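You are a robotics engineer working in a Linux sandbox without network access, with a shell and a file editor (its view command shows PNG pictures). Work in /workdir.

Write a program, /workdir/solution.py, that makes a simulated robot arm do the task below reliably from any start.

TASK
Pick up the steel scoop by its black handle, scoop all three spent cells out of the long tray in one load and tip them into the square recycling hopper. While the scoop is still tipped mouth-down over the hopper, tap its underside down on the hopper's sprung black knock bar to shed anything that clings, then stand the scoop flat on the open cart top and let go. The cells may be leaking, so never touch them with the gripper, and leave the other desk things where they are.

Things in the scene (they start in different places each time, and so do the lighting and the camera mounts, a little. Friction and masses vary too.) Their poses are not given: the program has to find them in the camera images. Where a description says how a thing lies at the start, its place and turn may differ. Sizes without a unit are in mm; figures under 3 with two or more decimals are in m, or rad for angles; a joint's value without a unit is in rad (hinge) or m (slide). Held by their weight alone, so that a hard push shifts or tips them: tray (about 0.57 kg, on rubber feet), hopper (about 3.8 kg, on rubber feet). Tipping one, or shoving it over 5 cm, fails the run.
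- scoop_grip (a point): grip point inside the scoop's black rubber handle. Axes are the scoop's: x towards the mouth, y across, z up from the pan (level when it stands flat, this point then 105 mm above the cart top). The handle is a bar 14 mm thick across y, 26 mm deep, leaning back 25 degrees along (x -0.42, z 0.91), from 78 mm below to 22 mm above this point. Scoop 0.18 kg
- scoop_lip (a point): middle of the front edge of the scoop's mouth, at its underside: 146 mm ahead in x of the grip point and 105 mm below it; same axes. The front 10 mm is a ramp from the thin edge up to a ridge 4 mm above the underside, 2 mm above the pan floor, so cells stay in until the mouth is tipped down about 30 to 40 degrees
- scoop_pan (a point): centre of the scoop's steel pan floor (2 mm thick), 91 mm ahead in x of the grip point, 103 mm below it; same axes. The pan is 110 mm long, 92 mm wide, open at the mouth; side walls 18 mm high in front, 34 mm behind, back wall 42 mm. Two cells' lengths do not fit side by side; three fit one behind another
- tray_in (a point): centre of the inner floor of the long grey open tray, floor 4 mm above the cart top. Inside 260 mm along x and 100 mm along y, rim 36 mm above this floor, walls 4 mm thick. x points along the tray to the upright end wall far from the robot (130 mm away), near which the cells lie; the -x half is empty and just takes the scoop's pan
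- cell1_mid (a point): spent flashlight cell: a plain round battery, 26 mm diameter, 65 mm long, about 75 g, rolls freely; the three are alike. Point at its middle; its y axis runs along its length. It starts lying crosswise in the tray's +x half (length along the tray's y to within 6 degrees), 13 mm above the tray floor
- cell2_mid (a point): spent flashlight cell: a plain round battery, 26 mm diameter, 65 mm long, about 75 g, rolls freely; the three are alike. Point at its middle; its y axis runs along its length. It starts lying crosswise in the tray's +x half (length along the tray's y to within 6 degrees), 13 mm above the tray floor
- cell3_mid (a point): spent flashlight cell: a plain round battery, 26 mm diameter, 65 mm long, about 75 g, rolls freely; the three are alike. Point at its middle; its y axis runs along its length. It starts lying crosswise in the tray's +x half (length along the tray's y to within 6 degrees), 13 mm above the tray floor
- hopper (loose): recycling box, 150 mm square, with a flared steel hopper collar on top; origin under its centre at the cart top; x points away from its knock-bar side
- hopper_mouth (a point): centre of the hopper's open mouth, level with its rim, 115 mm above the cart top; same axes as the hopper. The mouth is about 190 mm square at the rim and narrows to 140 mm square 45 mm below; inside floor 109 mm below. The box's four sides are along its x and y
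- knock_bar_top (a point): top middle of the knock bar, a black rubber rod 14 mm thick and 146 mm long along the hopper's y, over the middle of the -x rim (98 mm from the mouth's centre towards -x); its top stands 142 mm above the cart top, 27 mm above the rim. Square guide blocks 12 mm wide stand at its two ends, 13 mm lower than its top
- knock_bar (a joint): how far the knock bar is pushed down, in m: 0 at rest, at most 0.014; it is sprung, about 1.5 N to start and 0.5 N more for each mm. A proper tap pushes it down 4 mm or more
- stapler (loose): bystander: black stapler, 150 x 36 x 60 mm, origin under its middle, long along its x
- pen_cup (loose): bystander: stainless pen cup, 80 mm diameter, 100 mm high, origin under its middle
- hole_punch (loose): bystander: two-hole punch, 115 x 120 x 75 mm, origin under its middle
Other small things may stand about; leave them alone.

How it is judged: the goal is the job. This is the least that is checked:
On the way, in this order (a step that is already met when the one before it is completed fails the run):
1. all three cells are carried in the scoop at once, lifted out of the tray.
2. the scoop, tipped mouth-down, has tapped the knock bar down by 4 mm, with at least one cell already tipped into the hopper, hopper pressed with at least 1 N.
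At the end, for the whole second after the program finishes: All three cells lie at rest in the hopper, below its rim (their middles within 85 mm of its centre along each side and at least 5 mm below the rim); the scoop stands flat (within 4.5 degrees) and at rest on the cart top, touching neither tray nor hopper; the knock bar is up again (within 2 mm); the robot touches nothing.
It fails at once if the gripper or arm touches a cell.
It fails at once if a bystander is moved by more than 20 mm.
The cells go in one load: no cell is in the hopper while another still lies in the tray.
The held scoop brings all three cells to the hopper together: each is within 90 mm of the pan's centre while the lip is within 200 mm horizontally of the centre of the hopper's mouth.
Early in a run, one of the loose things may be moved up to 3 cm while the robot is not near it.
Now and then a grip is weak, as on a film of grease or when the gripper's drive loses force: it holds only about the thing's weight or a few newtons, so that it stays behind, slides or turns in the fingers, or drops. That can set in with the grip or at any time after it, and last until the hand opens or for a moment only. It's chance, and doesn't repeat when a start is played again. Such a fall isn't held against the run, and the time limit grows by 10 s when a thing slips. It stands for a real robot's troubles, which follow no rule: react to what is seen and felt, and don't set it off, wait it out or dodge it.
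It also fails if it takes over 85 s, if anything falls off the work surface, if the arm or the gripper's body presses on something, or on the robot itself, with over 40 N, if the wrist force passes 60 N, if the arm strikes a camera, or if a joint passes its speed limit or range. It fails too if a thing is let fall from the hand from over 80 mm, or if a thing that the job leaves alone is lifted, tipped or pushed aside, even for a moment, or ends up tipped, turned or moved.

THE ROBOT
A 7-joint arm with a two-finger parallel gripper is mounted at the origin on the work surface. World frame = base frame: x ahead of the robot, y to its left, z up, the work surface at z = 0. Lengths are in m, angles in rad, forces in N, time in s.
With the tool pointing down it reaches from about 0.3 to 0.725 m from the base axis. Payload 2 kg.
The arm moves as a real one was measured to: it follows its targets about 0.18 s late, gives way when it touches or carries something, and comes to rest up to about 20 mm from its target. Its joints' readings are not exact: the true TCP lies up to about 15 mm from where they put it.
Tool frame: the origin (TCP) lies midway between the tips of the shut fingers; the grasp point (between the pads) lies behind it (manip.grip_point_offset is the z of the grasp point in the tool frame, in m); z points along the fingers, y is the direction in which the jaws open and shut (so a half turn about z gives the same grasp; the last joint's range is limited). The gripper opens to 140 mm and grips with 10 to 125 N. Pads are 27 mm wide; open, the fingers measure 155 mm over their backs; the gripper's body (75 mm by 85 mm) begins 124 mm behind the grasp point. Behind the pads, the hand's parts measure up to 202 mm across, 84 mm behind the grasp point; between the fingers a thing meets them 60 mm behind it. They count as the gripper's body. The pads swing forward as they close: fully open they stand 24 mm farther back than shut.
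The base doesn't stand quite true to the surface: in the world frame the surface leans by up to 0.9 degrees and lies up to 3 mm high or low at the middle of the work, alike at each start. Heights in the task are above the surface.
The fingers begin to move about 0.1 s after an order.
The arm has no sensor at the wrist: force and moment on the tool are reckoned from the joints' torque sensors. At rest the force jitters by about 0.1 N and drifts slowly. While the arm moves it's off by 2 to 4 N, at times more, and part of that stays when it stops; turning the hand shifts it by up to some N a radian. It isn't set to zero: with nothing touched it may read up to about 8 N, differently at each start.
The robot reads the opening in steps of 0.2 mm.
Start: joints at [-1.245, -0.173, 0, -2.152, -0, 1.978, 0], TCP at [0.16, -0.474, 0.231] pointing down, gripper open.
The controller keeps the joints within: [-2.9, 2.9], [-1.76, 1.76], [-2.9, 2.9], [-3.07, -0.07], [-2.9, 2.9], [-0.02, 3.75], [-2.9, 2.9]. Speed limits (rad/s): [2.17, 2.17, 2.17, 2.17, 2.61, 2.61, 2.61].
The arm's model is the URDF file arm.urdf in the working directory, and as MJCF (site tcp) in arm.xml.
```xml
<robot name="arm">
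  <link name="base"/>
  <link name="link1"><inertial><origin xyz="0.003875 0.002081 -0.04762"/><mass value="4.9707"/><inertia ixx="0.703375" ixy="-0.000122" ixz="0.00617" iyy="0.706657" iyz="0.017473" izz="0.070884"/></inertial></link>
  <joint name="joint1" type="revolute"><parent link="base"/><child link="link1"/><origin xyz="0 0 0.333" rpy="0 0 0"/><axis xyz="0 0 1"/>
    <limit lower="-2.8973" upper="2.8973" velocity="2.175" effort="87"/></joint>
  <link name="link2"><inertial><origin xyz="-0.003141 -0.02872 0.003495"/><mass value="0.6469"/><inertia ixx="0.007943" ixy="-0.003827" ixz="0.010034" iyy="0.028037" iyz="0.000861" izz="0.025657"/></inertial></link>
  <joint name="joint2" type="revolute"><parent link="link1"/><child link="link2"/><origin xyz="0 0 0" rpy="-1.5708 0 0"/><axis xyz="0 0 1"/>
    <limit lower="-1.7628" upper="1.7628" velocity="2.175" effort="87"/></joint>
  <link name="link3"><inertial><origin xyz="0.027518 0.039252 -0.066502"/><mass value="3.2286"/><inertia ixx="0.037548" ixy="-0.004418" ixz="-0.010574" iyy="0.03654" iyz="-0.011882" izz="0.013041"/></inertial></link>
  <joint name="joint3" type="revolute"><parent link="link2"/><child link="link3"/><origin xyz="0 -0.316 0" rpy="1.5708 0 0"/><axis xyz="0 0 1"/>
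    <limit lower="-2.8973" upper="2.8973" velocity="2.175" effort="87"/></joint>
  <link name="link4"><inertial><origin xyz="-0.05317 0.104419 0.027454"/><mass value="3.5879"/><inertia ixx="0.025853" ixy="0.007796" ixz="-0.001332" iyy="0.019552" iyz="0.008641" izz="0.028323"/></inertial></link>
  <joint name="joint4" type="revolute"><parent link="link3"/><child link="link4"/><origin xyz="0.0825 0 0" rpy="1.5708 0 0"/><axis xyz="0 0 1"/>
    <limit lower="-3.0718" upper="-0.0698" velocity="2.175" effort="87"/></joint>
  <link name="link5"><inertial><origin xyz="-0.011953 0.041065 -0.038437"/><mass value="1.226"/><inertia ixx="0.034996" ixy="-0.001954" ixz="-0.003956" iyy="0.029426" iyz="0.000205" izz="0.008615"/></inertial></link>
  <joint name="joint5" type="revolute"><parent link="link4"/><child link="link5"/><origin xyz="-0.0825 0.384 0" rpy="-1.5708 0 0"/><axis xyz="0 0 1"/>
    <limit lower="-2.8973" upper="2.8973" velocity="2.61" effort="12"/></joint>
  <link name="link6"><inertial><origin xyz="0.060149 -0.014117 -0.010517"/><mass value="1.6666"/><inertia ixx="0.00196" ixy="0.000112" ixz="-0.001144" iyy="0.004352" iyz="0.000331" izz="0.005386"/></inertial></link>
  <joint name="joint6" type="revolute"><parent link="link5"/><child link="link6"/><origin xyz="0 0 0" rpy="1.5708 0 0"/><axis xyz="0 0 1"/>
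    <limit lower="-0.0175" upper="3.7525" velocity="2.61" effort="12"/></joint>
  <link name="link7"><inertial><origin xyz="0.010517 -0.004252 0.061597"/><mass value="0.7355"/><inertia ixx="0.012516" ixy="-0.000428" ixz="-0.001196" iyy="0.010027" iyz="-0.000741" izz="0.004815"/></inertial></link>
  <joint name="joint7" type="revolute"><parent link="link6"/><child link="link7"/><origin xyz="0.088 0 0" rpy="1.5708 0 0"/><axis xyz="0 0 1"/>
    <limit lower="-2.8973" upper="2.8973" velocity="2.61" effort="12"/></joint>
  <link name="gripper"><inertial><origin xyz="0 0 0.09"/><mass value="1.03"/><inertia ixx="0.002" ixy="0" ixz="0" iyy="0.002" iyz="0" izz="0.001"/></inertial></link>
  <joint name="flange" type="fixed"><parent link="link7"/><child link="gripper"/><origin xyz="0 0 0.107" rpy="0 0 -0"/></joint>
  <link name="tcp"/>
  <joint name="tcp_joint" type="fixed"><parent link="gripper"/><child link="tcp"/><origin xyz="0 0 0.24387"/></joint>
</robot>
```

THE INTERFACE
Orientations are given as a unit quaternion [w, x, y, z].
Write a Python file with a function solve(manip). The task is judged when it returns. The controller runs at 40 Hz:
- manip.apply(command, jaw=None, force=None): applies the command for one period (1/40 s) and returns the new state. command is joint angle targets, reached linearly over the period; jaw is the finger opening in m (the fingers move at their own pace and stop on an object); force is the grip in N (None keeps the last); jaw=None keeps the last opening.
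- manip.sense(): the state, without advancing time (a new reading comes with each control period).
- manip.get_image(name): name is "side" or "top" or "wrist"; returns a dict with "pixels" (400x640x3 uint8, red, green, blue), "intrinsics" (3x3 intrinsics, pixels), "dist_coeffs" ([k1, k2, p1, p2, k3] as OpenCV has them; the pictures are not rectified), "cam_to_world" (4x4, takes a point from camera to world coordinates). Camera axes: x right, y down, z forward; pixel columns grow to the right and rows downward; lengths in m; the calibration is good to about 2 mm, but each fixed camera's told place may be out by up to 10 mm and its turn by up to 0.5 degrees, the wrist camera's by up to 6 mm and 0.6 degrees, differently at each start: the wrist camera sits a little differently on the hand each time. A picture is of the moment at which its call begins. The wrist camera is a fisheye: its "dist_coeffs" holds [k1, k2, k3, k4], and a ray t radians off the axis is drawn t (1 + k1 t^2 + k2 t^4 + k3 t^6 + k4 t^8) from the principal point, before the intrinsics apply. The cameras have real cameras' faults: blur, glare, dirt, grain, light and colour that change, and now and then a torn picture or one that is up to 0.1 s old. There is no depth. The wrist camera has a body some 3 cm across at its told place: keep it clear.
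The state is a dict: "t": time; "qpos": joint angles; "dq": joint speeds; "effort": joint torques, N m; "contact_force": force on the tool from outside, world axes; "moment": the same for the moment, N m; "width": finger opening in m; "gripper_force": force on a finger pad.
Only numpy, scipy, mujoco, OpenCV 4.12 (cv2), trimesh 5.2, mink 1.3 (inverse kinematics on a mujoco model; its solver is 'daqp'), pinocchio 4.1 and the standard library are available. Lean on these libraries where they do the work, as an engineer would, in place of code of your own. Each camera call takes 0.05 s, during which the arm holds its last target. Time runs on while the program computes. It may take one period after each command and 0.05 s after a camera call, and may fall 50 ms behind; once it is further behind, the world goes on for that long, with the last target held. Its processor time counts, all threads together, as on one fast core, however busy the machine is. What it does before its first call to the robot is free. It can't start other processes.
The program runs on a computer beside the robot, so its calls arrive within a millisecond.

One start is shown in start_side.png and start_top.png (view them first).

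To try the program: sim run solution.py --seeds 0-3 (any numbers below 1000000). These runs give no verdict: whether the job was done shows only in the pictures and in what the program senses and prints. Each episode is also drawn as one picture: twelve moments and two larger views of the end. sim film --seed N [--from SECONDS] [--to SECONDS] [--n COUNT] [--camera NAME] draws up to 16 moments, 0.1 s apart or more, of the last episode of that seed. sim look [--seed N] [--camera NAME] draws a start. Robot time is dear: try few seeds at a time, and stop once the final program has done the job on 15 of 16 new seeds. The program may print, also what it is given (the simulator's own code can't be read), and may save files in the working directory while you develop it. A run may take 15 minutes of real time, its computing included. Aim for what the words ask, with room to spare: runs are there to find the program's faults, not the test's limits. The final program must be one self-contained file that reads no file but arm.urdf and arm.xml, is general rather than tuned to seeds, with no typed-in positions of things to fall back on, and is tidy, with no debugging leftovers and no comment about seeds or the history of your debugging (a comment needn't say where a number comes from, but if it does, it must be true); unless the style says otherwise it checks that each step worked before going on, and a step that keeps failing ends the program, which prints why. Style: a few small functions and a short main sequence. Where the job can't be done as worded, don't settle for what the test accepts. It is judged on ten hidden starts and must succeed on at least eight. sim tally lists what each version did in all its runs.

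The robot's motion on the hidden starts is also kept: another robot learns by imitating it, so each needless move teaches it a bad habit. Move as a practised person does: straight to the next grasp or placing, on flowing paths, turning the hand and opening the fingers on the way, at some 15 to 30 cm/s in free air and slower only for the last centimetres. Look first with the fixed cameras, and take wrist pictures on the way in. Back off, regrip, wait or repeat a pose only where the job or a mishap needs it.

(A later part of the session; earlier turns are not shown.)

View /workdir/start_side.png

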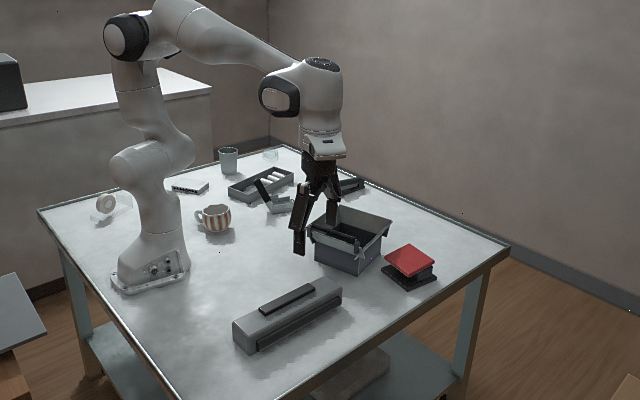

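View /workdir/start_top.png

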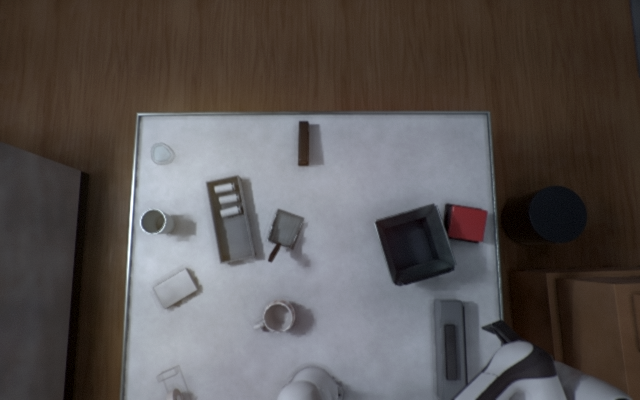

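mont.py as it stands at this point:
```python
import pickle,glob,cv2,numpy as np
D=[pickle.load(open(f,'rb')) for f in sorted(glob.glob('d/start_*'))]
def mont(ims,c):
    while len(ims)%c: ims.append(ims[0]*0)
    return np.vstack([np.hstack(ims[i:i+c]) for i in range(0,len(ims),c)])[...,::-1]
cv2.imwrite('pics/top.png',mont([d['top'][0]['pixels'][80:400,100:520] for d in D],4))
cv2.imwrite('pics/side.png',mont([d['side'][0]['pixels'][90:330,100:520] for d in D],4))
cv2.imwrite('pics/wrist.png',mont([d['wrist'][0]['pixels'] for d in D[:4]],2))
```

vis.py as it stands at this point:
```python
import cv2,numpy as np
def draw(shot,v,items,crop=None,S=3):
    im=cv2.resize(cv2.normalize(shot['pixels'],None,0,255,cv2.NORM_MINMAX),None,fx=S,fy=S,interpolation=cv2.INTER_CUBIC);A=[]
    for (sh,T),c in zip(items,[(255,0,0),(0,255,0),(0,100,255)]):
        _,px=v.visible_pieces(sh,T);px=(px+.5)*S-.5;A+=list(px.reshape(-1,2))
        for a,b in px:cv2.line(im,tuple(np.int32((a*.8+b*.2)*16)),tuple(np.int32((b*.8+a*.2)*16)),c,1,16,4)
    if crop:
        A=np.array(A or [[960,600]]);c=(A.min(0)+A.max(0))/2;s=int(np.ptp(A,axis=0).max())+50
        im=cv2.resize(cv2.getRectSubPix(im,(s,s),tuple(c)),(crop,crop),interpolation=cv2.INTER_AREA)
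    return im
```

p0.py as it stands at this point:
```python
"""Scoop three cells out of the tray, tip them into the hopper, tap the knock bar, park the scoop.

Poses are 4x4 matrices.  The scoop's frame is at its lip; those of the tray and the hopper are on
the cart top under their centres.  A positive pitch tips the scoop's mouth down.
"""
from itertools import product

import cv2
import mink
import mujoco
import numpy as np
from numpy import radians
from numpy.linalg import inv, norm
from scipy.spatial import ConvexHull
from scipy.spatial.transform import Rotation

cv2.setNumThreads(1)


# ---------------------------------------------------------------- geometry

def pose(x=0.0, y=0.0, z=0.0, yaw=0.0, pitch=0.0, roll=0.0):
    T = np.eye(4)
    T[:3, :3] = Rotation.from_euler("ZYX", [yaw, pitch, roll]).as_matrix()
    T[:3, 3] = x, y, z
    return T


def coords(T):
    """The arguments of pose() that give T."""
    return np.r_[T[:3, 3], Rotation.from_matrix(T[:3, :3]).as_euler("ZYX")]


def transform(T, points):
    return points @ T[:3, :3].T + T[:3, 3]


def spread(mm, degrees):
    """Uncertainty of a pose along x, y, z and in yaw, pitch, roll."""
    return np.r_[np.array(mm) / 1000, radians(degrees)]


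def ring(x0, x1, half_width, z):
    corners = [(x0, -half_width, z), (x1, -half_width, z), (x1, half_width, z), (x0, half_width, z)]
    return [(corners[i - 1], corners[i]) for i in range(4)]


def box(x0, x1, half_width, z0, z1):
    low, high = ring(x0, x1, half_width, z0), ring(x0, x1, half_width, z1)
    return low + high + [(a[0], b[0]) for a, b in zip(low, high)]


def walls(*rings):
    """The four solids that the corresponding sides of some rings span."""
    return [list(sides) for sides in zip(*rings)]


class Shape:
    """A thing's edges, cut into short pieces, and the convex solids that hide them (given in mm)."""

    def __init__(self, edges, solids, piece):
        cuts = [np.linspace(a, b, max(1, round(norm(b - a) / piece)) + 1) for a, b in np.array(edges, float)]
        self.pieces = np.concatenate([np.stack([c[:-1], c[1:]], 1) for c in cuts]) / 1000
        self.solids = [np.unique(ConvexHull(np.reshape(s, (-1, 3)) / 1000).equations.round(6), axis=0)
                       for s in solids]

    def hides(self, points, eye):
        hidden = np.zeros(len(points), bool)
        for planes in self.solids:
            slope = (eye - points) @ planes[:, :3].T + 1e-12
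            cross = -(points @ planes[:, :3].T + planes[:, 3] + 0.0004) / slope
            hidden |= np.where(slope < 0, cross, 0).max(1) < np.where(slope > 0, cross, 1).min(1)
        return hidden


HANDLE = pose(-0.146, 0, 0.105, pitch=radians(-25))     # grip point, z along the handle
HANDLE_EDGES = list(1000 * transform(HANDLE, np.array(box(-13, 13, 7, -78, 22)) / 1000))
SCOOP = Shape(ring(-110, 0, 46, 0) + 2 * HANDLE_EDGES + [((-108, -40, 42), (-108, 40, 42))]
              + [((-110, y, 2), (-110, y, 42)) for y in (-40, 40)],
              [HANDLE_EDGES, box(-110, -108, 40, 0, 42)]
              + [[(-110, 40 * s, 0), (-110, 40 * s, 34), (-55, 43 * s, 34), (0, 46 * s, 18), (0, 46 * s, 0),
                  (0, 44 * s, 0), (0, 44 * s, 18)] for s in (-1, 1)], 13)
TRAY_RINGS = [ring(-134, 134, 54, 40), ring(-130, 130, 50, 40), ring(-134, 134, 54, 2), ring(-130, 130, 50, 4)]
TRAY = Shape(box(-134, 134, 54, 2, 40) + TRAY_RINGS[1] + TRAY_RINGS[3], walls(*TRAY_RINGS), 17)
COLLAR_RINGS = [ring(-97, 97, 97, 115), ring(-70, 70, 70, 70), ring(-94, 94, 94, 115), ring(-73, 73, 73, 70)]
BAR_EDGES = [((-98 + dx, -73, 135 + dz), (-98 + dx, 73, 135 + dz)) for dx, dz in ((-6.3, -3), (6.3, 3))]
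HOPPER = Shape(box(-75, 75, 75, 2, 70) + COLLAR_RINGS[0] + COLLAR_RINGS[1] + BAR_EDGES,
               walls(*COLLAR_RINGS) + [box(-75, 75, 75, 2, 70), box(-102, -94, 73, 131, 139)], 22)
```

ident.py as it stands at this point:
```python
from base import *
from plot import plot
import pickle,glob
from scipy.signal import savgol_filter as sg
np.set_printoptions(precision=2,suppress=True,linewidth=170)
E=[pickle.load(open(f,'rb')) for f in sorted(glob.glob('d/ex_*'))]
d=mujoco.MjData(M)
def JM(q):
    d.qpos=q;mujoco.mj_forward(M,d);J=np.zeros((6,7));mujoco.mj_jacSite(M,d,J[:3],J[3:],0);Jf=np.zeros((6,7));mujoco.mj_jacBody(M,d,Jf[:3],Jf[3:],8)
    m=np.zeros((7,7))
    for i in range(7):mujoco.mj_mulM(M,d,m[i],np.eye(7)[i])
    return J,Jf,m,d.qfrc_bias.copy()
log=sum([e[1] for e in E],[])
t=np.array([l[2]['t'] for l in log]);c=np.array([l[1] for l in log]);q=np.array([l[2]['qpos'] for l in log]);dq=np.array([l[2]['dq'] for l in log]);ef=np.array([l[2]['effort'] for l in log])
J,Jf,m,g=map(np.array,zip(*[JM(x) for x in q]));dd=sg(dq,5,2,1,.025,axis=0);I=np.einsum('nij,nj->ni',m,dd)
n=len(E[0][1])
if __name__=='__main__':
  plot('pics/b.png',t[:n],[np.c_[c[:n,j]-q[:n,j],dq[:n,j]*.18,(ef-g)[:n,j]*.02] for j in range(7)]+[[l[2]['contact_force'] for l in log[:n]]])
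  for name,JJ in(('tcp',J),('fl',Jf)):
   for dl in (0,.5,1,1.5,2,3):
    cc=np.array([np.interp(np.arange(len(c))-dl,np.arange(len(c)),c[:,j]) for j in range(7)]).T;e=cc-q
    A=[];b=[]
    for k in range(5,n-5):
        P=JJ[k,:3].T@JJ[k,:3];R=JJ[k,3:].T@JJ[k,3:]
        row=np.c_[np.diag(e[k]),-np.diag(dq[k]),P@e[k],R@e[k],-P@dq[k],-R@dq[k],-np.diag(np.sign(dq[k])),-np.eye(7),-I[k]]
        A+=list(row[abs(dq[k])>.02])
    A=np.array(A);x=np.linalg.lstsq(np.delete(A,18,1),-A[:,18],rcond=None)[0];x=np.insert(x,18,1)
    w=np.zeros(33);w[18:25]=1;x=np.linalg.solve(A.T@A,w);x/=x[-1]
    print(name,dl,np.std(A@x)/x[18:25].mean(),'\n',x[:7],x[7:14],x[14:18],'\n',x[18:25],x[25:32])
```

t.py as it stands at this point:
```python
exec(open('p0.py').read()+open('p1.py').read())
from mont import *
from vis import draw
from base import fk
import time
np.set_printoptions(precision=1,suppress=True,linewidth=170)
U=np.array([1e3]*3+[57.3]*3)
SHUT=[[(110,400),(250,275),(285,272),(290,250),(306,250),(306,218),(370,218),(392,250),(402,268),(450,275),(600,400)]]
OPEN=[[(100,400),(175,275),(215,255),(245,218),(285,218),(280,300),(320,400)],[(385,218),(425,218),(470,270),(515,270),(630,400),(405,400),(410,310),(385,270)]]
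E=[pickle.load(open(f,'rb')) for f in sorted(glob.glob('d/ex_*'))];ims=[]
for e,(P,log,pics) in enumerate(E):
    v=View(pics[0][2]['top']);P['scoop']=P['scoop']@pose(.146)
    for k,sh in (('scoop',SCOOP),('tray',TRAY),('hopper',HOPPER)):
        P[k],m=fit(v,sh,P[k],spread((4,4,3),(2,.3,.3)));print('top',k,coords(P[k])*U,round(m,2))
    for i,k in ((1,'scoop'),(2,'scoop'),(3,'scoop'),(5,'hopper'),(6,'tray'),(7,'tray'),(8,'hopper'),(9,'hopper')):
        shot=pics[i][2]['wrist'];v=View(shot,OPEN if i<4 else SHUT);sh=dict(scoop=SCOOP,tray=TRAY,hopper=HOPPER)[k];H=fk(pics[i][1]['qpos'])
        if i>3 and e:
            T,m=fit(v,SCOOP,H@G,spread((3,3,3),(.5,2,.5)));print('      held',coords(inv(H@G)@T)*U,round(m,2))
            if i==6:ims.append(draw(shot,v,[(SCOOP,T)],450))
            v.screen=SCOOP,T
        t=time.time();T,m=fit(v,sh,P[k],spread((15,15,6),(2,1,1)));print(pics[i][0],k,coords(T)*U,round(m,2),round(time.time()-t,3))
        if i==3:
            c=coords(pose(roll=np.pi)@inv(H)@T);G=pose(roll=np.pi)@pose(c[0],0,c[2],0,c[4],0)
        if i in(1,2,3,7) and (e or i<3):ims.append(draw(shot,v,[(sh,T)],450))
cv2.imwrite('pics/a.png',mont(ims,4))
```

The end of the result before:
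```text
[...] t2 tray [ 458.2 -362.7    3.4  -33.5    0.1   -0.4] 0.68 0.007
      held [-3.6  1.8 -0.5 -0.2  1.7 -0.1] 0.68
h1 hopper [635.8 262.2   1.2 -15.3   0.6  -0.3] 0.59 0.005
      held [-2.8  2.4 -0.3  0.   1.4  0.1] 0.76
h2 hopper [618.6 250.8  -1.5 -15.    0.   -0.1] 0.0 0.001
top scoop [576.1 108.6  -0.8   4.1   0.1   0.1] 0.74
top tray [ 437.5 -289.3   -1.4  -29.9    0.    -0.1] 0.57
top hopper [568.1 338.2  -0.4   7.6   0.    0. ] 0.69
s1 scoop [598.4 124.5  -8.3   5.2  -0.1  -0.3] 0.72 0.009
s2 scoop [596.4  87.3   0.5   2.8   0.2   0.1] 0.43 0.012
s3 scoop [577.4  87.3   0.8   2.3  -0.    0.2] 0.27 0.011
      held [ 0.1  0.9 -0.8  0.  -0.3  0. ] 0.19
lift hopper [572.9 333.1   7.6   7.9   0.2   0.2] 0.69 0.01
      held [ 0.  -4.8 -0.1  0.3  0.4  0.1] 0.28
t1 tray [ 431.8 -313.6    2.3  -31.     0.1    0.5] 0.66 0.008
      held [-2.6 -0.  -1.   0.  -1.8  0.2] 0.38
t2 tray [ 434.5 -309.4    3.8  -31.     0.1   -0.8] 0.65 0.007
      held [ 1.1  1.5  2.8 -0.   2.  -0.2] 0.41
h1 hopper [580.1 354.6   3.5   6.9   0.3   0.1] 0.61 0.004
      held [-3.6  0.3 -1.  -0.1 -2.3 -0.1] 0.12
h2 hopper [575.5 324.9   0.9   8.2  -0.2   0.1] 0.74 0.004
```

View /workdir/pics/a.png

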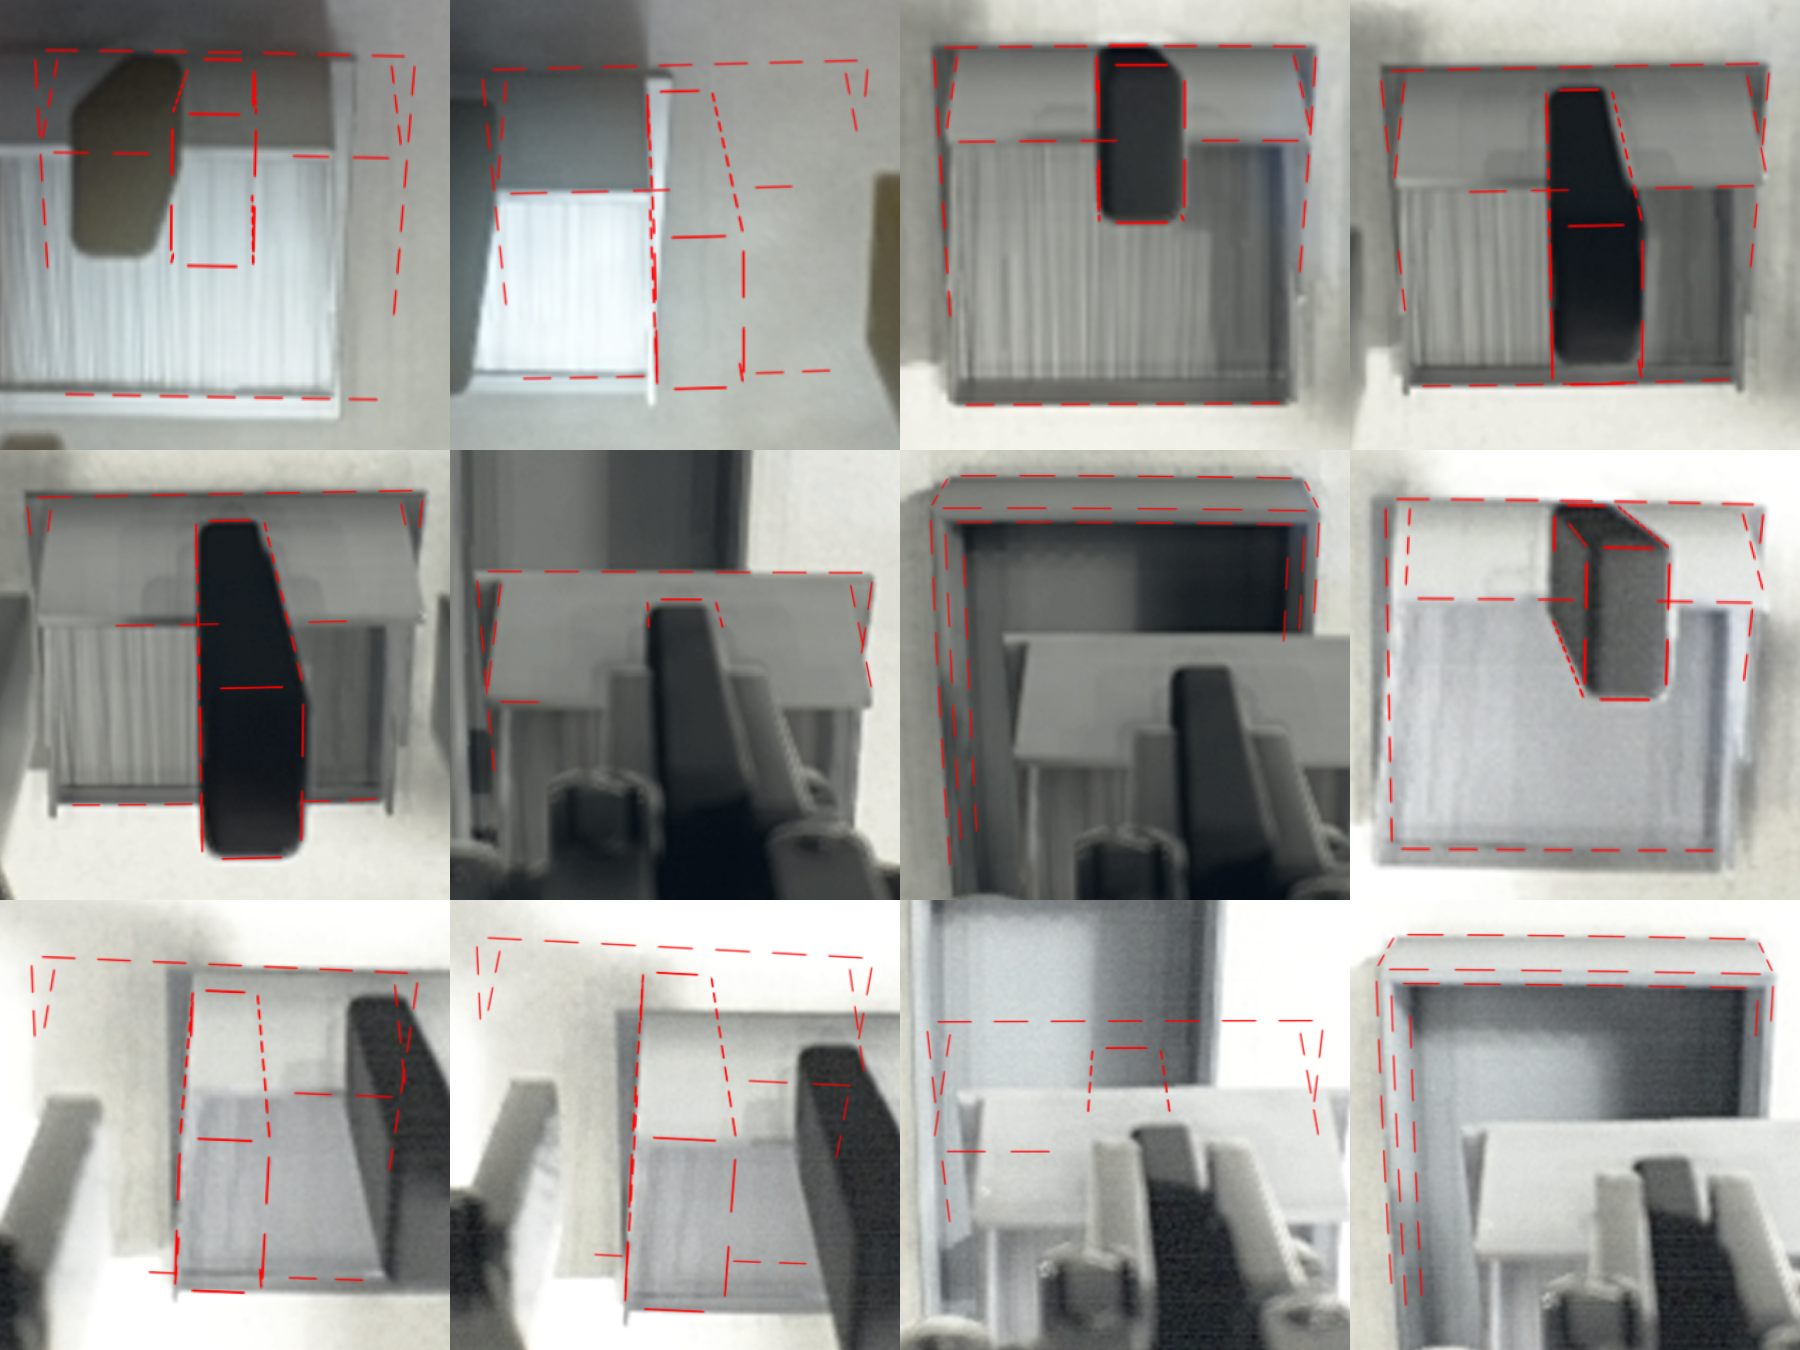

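```bash
cd /workdir; python3 - <<'E'
s=open('p1.py').read()
s=s[:s.index('TRIALS =')]+'''TRIALS = (qmc.Halton(6, scramble=False).random(10000) - 0.5) * 5 * np.linspace(0, 1, 10000)[:, None] ** 0.15


def fit(view, shape, guess, sigma):
    """Lay a shape's edges on the picture's, within about 2.5 `sigma` of `guess`.

    Returns the pose and how well it matches, from 0 to 1.
    """
    x, match = np.zeros(6), 0.0
    for trials, widths in ((TRIALS, (4, 3, 2, 1.5, 1.2)), (TRIALS[::11] / 4, (2, 1.5, 1.2, 1)),
                           (TRIALS[:1], (1.2, 1, 0.8, 0.8))):
        pieces, pixels = view.visible_pieces(shape, guess @ pose(*x * sigma))
        if len(pieces) < 14:
            return guess, 0.0
        normals = (pixels[:, 1] - pixels[:, 0]) @ [[0, 1], [-1, 0]]
        length = norm(normals, axis=1, keepdims=True)
        normals, worth = normals / length, np.minimum(length / np.percentile(length, 70), 1)
        nudged = view.project(np.array([transform(guess @ pose(*(x + d) * sigma), pieces.mean(1))
                                        for d in 0.01 * np.eye(7, 6)]))
        J = ((nudged[:6] - nudged[6]) * normals).sum(2) / 0.01
        shifts = np.float32(trials) @ np.float32(J)
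        reach = int(min(abs(shifts).max(), 100)) + 5
        offset, strength = edges_near(view, pixels, normals, reach)

        def support(shift, width):
            return strength / (1 + ((shift[..., None] - offset) / (2 * width)) ** 2) ** 2

        table = support(np.arange(-reach, reach + 1.0)[:, None], widths[0] / 2).max(2)
        rows = np.clip(shifts + (reach + 0.5), 0, 2 * reach).astype(int)
        moves = trials[np.argsort(-table[rows, np.arange(len(pieces))] @ worth[:, 0])[:30]]
        for width in widths:
            weight = support(moves @ J, width) ** 2
            weight *= worth / ((weight.sum(2, keepdims=True) + 0.15) * (1.5 * width) ** 2)
            normal_matrix = (J * weight.sum(2)[:, None]) @ J.T + np.eye(6)
            moves = np.linalg.solve(normal_matrix, ((weight * offset).sum(2) @ J.T - x)[..., None])[..., 0]
        scores = support(moves @ J, 1).max(2) @ worth[:, 0]
        best = np.argmax(scores - 0.3 * ((x + moves) ** 2).sum(1))
        x, match = x + moves[best], scores[best] / worth.sum()
    return guess @ pose(*x * sigma), match


def sides(x0, x1, half_width, z):
    """A dark rectangle's sides: axis of the normal, place, extent, height, sign of the brightness slope."""
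    w = half_width
    return [(1, -w, x0, x1, z, -1), (1, w, x0, x1, z, 1), (0, x0, -w, w, z, -1), (0, x1, -w, w, z, 1)]


OUTLINES = {TRAY: sides(-0.134, 0.134, 0.054, 0.04), HOPPER: sides(-0.103, 0.097, 0.097, 0.115),
            SCOOP: sides(-0.11, 0, 0.046, 0.02) + sides(-0.164, -0.121, 0.008, 0.1)[:2]}


def search(view, shape, avoid=()):
    """Find a thing that stands within the arm's reach, facing away from the robot, in the top picture."""
    step, size, found = 0.004, (224, 272), []
    grid = np.stack([*np.meshgrid(np.arange(size[0]), np.arange(size[1])), np.zeros(size[::-1])], -1) * step
    for yaw in radians(np.arange(-44, 45, 4)):
        corner = pose(0.55, yaw=yaw) @ pose(-size[0] * step / 2, -size[1] * step / 2)
        slopes, votes = {}, []
        for axis, place, low, high, z, sign in OUTLINES[shape]:
            if z not in slopes:
                plan = view.plan(corner @ pose(z=z), size, step)
                gx, gy = cv2.Sobel(plan, -1, 1, 0), cv2.Sobel(plan, -1, 0, 1)
                slopes[z] = np.array([gx, gy]) / (cv2.magnitude(gx, gy) + 0.15)
            order = -1 if axis else 1
            vote = cv2.blur(slopes[z][axis], (1, int((high - low) / step) | 1)[::order])
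            votes.append(sign * np.roll(vote, (-round((low + high) / 2 / step), -round(place / step))[::order], (0, 1)))
        score = np.mean(votes, 0) + 0.5 * np.min(votes, 0)
        peaks = (score > 0.3) & (score == cv2.dilate(score, np.ones((9, 9))))
        found += [(s, p, yaw) for s, p in zip(score[peaks], transform(corner, grid[peaks]))]
    fits = []
    for score, p, yaw in sorted(found, key=lambda f: -f[0]):
        in_reach = 0.3 < norm(p) < 0.8 and p[0] > 0.25
        if in_reach and not any(thing.gap(p) < 0.005 for thing in avoid) and all(
                norm(p - f[1][:3, 3]) > 0.025 for f in fits):
            T, match = fit(view, shape, pose(*p, yaw), spread((4, 4, 1), (2.5, 0.1, 0.1)))
            fits.append((match + score / 2, T, match))
            if len(fits) == 3:
                break
    return max(fits, key=lambda f: f[0], default=(0, None, 0))[1:]
'''
open('p1.py','w').write(s)
s=open('p0.py').read().replace("import Rotation\n","import Rotation\nfrom scipy.stats import qmc\n").replace("((-108, -40, 42), (-108, 40, 42))]","((-108, -40, 42), (-108, 40, 42)), ((-10, -43, 4), (-10, 43, 4))]")
open('p0.py','w').write(s)
E
sed -i 's/spread((15,15,6),(2,1,1))/spread((26,26,7),(2,1,1))/' t.py; python3 t.py | grep -v hopper
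cat > t2.py <<'E'
exec(open('p0.py').read()+open('p1.py').read())
from mont import *
from vis import draw
import time
class Th:
    def __init__(s,T,h):s.T=T;s.h=h
    def gap(s,p):return (abs(transform(inv(s.T),p)[:2])-s.h).max()
ims=[]
for d in D:
  for sh in d['top']:
    t=time.time();v=View(sh);a,ma=search(v,TRAY);A=[Th(a,(.134,.054))];b,mb=search(v,HOPPER,A);A+=[Th(b,(.1,.1))];c,mc=search(v,SCOOP,A);print(np.round([time.time()-t,ma,mb,mc,*c[:2,3]],2),end=' ')
  print();ims.append(cv2.resize(draw(sh,v,[(TRAY,a),(HOPPER,b),(SCOOP,c)])[390:990,480:1440],None,fx=.5,fy=.5,interpolation=cv2.INTER_AREA))
cv2.imwrite('pics/b.png',mont(ims,4))
E
python3 t2.py
cat > p2.py <<'E'


# ---------------------------------------------------------------- arm

TICK = 0.025
# Approximate model of the arm's own servo, used to cancel its lag and friction.
DELAY = 0.058
JOINT_STIFFNESS, HAND_STIFFNESS = np.diag([40, 30, 50, 25, 35, 25, 10]), np.diag([400] * 3 + [15] * 3)
JOINT_DAMPING, HAND_DAMPING = np.diag([5, 6, 5, 5.7, 3.3, 2.3, 1.1]), np.diag([37] * 3 + [2] * 3)
FRICTION = np.array([0.78, 1.3, 0.8, 1.05, 0.85, 0.53, 0.5])
ELBOW_UP = np.array([0, -0.2, 0, -2.1, 0, 2, 0])
KP, KD, KI, E0, V0 = 1.0, 0.3, 3.0, 0.004, 0.02


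class Arm:
    """Kinematics and an outer servo loop that makes the soft arm follow a pose closely."""

    def __init__(self, manip):
        self.model = mujoco.MjModel.from_xml_path("arm.xml")
        self.config = mink.Configuration(self.model)
        self.tasks = [mink.FrameTask("tcp", "site", 1, 0.3),
                      mink.PostureTask(self.model, np.array([1, 1, 6, 1, 2, 1, 1]) * 1e-3)]
        self.tasks[1].set_target(ELBOW_UP)
        self.model.jnt_range[3, 1] = -0.5     # short of the stretched-out elbow
        self.limits = [mink.ConfigurationLimit(self.model, min_distance_from_limits=0.08)]
        self.manip, self.state = manip, manip.sense()
        self.q, self.speed, self.bias = np.array(self.state["qpos"]), np.zeros(7), np.zeros(7)
        self.history = deque([np.r_[self.state["t"] - age, self.q, self.speed] for age in (1, 0)], 8)
        self.jaw, self.load, self.lag = None, 0.0, np.zeros(3)

    def fk(self, q):
        self.config.update(q)
        return self.config.get_transform_frame_to_world("tcp", "site").as_matrix()

    def ik(self, T, q, rounds=3):
        self.config.update(q)
        self.tasks[0].set_target(mink.SE3.from_matrix(T))
        for _ in range(rounds):
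            step = mink.solve_ik(self.config, self.tasks, 1, "daqp", damping=1e-3, limits=self.limits)
            self.config.integrate_inplace(step, 1)
        return self.config.q.copy()

    def hand(self):
        return self.fk(self.state["qpos"])

    def follow(self, T, gentle=False, lead=0.0):
        """One control period towards tool pose T.

        `gentle` stops the integrator, for contact.  `lead` aims ahead, for a command that will be held.
        """
        state = self.manip.sense()
        dt = max(state["t"] + TICK - self.history[-1][0], TICK)
        speed = (self.ik(T, self.q) - self.q) / dt
        speed /= max(1, abs(speed).max() / 1.6)
        accel = np.clip((speed - self.speed) / dt, -6, 6)
        self.q, self.speed = self.q + speed * dt, speed
        self.history.append(np.r_[state["t"] + TICK, self.q, speed])
        times, *tracks = np.array(self.history).T
        due = np.array([np.interp(state["t"] - DELAY, times, track) for track in tracks])
        error = due[:7] - state["qpos"]
        self.due = self.fk(due[:7])

        J, inertia = np.zeros((6, 7)), np.zeros(7)
        mujoco.mj_forward(self.model, self.config.data)
        mujoco.mj_jacBody(self.model, self.config.data, J[:3], J[3:], self.model.body("gripper").id)
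        mujoco.mj_mulM(self.model, self.config.data, inertia, accel)
        stiffness = JOINT_STIFFNESS + J.T @ HAND_STIFFNESS @ J
        damping = JOINT_DAMPING + J.T @ HAND_DAMPING @ J
        if not gentle:
            self.bias = np.clip(self.bias + KI * TICK * stiffness @ error, -2 * FRICTION, 2 * FRICTION)
        torque = (inertia + damping @ (speed + KD * (due[7:] - state["dq"])) + self.bias + J[2] * (2.4 + self.load)
                  + 0.9 * FRICTION * np.tanh(speed / V0 + error / E0))
        command = self.q + lead * speed + KP * error + np.linalg.solve(stiffness, torque)
        self.state = self.manip.apply(np.clip(command, *self.model.jnt_range.T), self.jaw, GRIP_FORCE)
E
sed -i 's/^from itertools import product/from collections import deque\nfrom itertools import product/' p0.py
cat > t3.py <<'E'
exec(open('p0.py').read()+open('p2.py').read());GRIP_FORCE=1
np.set_printoptions(precision=2,suppress=True,linewidth=170)
class Fake:
    def __init__(s):
        s.m=mujoco.MjModel.from_xml_path('arm.xml');s.m.opt.gravity[:]=0;s.m.opt.timestep=.00125;s.m.dof_frictionloss[:]=FRICTION*[1.1,1.1,1,.9,1.05,.9,1];s.m.opt.noslip_iterations=5;s.m.dof_armature[:]+=.05;s.d=mujoco.MjData(s.m);s.d.qpos=[-.5,-.3,0,-2.4,0,2.1,0];s.c=[s.d.qpos.copy()]*60
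    def sense(s):return dict(t=s.d.time,qpos=s.d.qpos.copy(),dq=s.d.qvel.copy())
    def apply(s,c,*a):
        c0=s.c[-1];J=np.zeros((6,7))
        for i in range(20):
            s.c.append(c0+(c-c0)*(i+1)/20);mujoco.mj_jacBody(s.m,s.d,J[:3],J[3:],8)
            s.d.qfrc_applied=(JOINT_STIFFNESS+J.T@HAND_STIFFNESS@J)@(s.c[-47]-s.d.qpos)-(JOINT_DAMPING+J.T@HAND_DAMPING@J)@s.d.qvel-J[2]*3.2
            mujoco.mj_step(s.m,s.d)
        return s.sense()
for KP,KD,KI,E0,V0 in [(1,.3,3,.004,.02),(1,0,3,.004,.02),(1,.6,3,.004,.02),(.5,.3,3,.004,.02),(.5,.6,3,.004,.02),(1,.6,3,.008,.02),(1,.6,3,.008,.01),(1,.6,3,.004,.01),(1,.6,3,.002,.01),(1,.6,6,.004,.01),(1.5,.8,3,.004,.01),(1,.9,3,.004,.01)]:
    f=Fake();a=Arm(f);T=a.hand();er=[];end=[]
    for dv,n in (((.1,.3,0,.3,.3,0),60),((0,0,-.08,0,0,0),50),((.14,.03,0,0,-.3,0),90),((0,.005,0,0,0,0),20)):
        k=0
        while k<n+16:
            k+=1;u=min(k/n,1);X=T@pose(*np.array(dv)*(u**3*(10-15*u+6*u*u)));cam=k%14==0;a.follow(X,lead=TICK*cam)
            er.append(((a.due-prev)@[.09,0,.14,1])[:3]*1e3 if er else np.zeros(3))
            if cam:f.apply(f.c[-1]);a.state=f.apply(f.c[-1]);k+=2
            prev=a.hand()
        T=X;end.append(norm(er[-10:],axis=1).max())
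    e=norm(er,axis=1);print((KP,KD,KI,E0,V0),np.array([e.mean(),e.max(),e[70:].mean(),e[70:].max()]),np.array(end))
E
python3 t3.py
```

View /workdir/pics/b.png

```text
top scoop [596.1  78.9   0.5   8.8   0.1   0. ] 0.84
top tray [457.7 329.3   0.9  19.2   0.   -0.1] 0.68
s1 scoop [610.2  38.7   2.    7.3   0.1  -0.2] 0.62 0.017
s2 scoop [610.   42.    9.5   7.6  -0.7  -0.2] 0.66 0.018
s3 scoop [583.3  48.3  -1.7   9.5   0.8  -0.4] 0.27 0.016
t1 tray [490.3 312.1   6.7  18.3   0.1  -0.5] 0.69 0.013
t2 tray [491.7 314.3  -3.9  18.3   0.   -0.4] 0.72 0.011
top scoop [675.1 -27.7  -0.1  -9.6  -0.   -0. ] 0.67
top tray [ 464.  -343.5   -1.   -32.2    0.1   -0.1] 0.62
s1 scoop [680.4 -27.1   7.2  -8.7  -0.9   0.4] 0.73 0.017
s2 scoop [676.9 -24.2  10.7  -8.3  -0.1   0.4] 0.75 0.021
s3 scoop [680.3 -23.1   6.7  -7.7  -1.1   0.2] 0.76 0.018
      held [-3.1  2.1 -0.4 -0.1  1.6  0.1] 0.76
      held [-2.4  2.2  0.2 -0.2  0.5  0.2] 0.61
t1 tray [ 455.4 -364.7    6.8  -33.7    0.1    0.3] 0.76 0.012
      held [-1.9  2.1  0.3 -0.2 -0.1  0.1] 0.64
t2 tray [ 458.1 -362.5    4.1  -33.4    0.1   -0.4] 0.69 0.011
      held [-3.6  2.  -0.2 -0.2  1.7 -0. ] 0.72
      held [-2.4  2.3 -0.4  0.   1.3  0.1] 0.75
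top scoop [575.8 109.9  -0.5   4.7   0.1   0. ] 0.67
top tray [ 438.1 -289.    -1.   -29.6    0.    -0.1] 0.59
s1 scoop [590.8 120.    8.4   4.4  -1.2  -0.3] 0.69 0.016
s2 scoop [594.7  75.6   8.3   3.8  -0.2   0.4] 0.49 0.018
s3 scoop [594.3 127.5  -0.9   5.2   0.   -0.9] 0.66 0.019
      held [ 0.6  1.1 -0.1  0.1  0.2 -0.2] 0.52
      held [-0.   0.5 -0.  -0.   0.6 -0.2] 0.56
t1 tray [ 432.1 -314.1    0.8  -31.1    0.1    0.2] 0.67 0.013
      held [-0.1  0.7 -0.2  0.1  0.7 -0.2] 0.68
t2 tray [ 438.4 -308.4   -6.4  -30.9    0.1   -0.6] 0.68 0.012
      held [-0.3  0.7 -0.2  0.1  0.6 -0.2] 0.71
      held [ 0.9  1.   0.7  0.1  0.5 -0.2] 0.73
[ 0.28  0.58  0.74  0.73  0.63 -0.03] [ 0.28  0.58  0.74  0.73  0.63 -0.03] [ 0.28  0.58  0.73  0.74  0.63 -0.03] 
[ 0.26  0.61  0.77  0.66  0.68 -0.03] [ 0.26  0.6   0.79  0.7   0.67 -0.03] [ 0.25  0.61  0.75  0.63  0.68 -0.02] 
[0.26 0.68 0.75 0.83 0.6  0.08] [0.26 0.68 0.75 0.83 0.6  0.08] [0.26 0.68 0.75 0.83 0.6  0.08] 
[0.26 0.57 0.69 0.68 0.58 0.11] [0.28 0.57 0.68 0.68 0.58 0.11] [0.27 0.58 0.66 0.68 0.58 0.11] 
[0.25 0.53 0.67 0.79 0.56 0.11] [0.25 0.53 0.65 0.8  0.56 0.11] [0.25 0.54 0.68 0.8  0.56 0.11] 
[0.25 0.58 0.68 0.74 0.67 0.07] [0.25 0.56 0.69 0.75 0.67 0.07] [0.25 0.55 0.67 0.74 0.67 0.07] 
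[0.25 0.59 0.66 0.71 0.63 0.04] [0.25 0.59 0.68 0.71 0.63 0.04] [0.26 0.59 0.69 0.71 0.63 0.04] 
[ 0.26  0.58  0.62  0.71  0.61 -0.09] [ 0.26  0.58  0.63  0.7   0.61 -0.09] [ 0.28  0.61  0.63  0.71  0.61 -0.09] 
[ 0.28  0.65  0.77  0.71  0.58 -0.02] [ 0.29  0.64  0.77  0.7   0.58 -0.02] [ 0.28  0.64  0.77  0.69  0.58 -0.02] 
[ 0.28  0.55  0.75  0.67  0.63 -0.02] [ 0.28  0.54  0.75  0.69  0.63 -0.02] [ 0.27  0.53  0.74  0.68  0.63 -0.02] 
[ 0.28  0.62  0.74  0.64  0.61 -0.04] [ 0.29  0.61  0.71  0.65  0.61 -0.04] [ 0.27  0.61  0.73  0.63  0.61 -0.05] 
[0.26 0.58 0.58 0.58 0.68 0.04] [ 0.27  0.59  0.61  0.46  0.53 -0.37] [0.28 0.59 0.62 0.6  0.68 0.04] 
[0.29 0.62 0.75 0.63 0.7  0.03] [0.29 0.62 0.75 0.56 0.69 0.03] [0.29 0.61 0.75 0.51 0.6  0.35] 
[0.28 0.55 0.74 0.7  0.71 0.08] [0.29 0.55 0.7  0.68 0.71 0.08] [0.28 0.56 0.71 0.7  0.71 0.08] 
[ 0.29  0.56  0.72  0.65  0.68 -0.04] [ 0.29  0.56  0.73  0.65  0.68 -0.04] [ 0.3   0.55  0.73  0.65  0.68 -0.04] 
[ 0.27  0.61  0.76  0.67  0.66 -0.01] [ 0.28  0.6   0.76  0.66  0.66 -0.01] [ 0.28  0.6   0.75  0.67  0.66 -0.01] 
(1, 0.3, 3, 0.004, 0.02) [ 5.67 73.74  7.24 73.74] [ 2.36  1.18 33.26 10.69]
(1, 0, 3, 0.004, 0.02) [ 7.15 72.41  9.17 72.41] [ 3.78  1.24 38.84 24.6 ]
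(1, 0.6, 3, 0.004, 0.02) [ 4.84 76.71  6.16 76.71] [ 1.17  1.3  30.44  3.3 ]
(0.5, 0.3, 3, 0.004, 0.02) [ 4.27 75.23  5.27 75.23] [ 2.    1.32 22.39  2.26]
(0.5, 0.6, 3, 0.004, 0.02) [ 3.92 77.85  4.82 77.85] [ 1.26  1.37 17.55  1.66]
(1, 0.6, 3, 0.008, 0.02) [ 4.92 77.02  6.27 77.02] [ 1.15  1.59 30.45  3.45]
(1, 0.6, 3, 0.008, 0.01) [ 4.83 77.32  6.14 77.32] [ 1.28  1.28 30.48  3.4 ]
(1, 0.6, 3, 0.004, 0.01) [ 4.78 77.03  6.08 77.03] [ 1.28  1.07 30.48  3.19]
(1, 0.6, 3, 0.002, 0.01) [ 4.73 76.64  6.01 76.64] [ 1.29  0.81 30.5   2.96]
(1, 0.6, 6, 0.004, 0.01) [ 5.16 75.99  6.56 75.99] [ 2.42  0.85 30.26  6.55]
(1.5, 0.8, 3, 0.004, 0.01) [ 6.27 78.43  8.19 78.43] [ 1.19  0.81 43.25 10.43]
(1, 0.9, 3, 0.004, 0.01) [ 4.42 79.71  5.61 79.71] [ 0.46  1.08 28.92  2.42]
```

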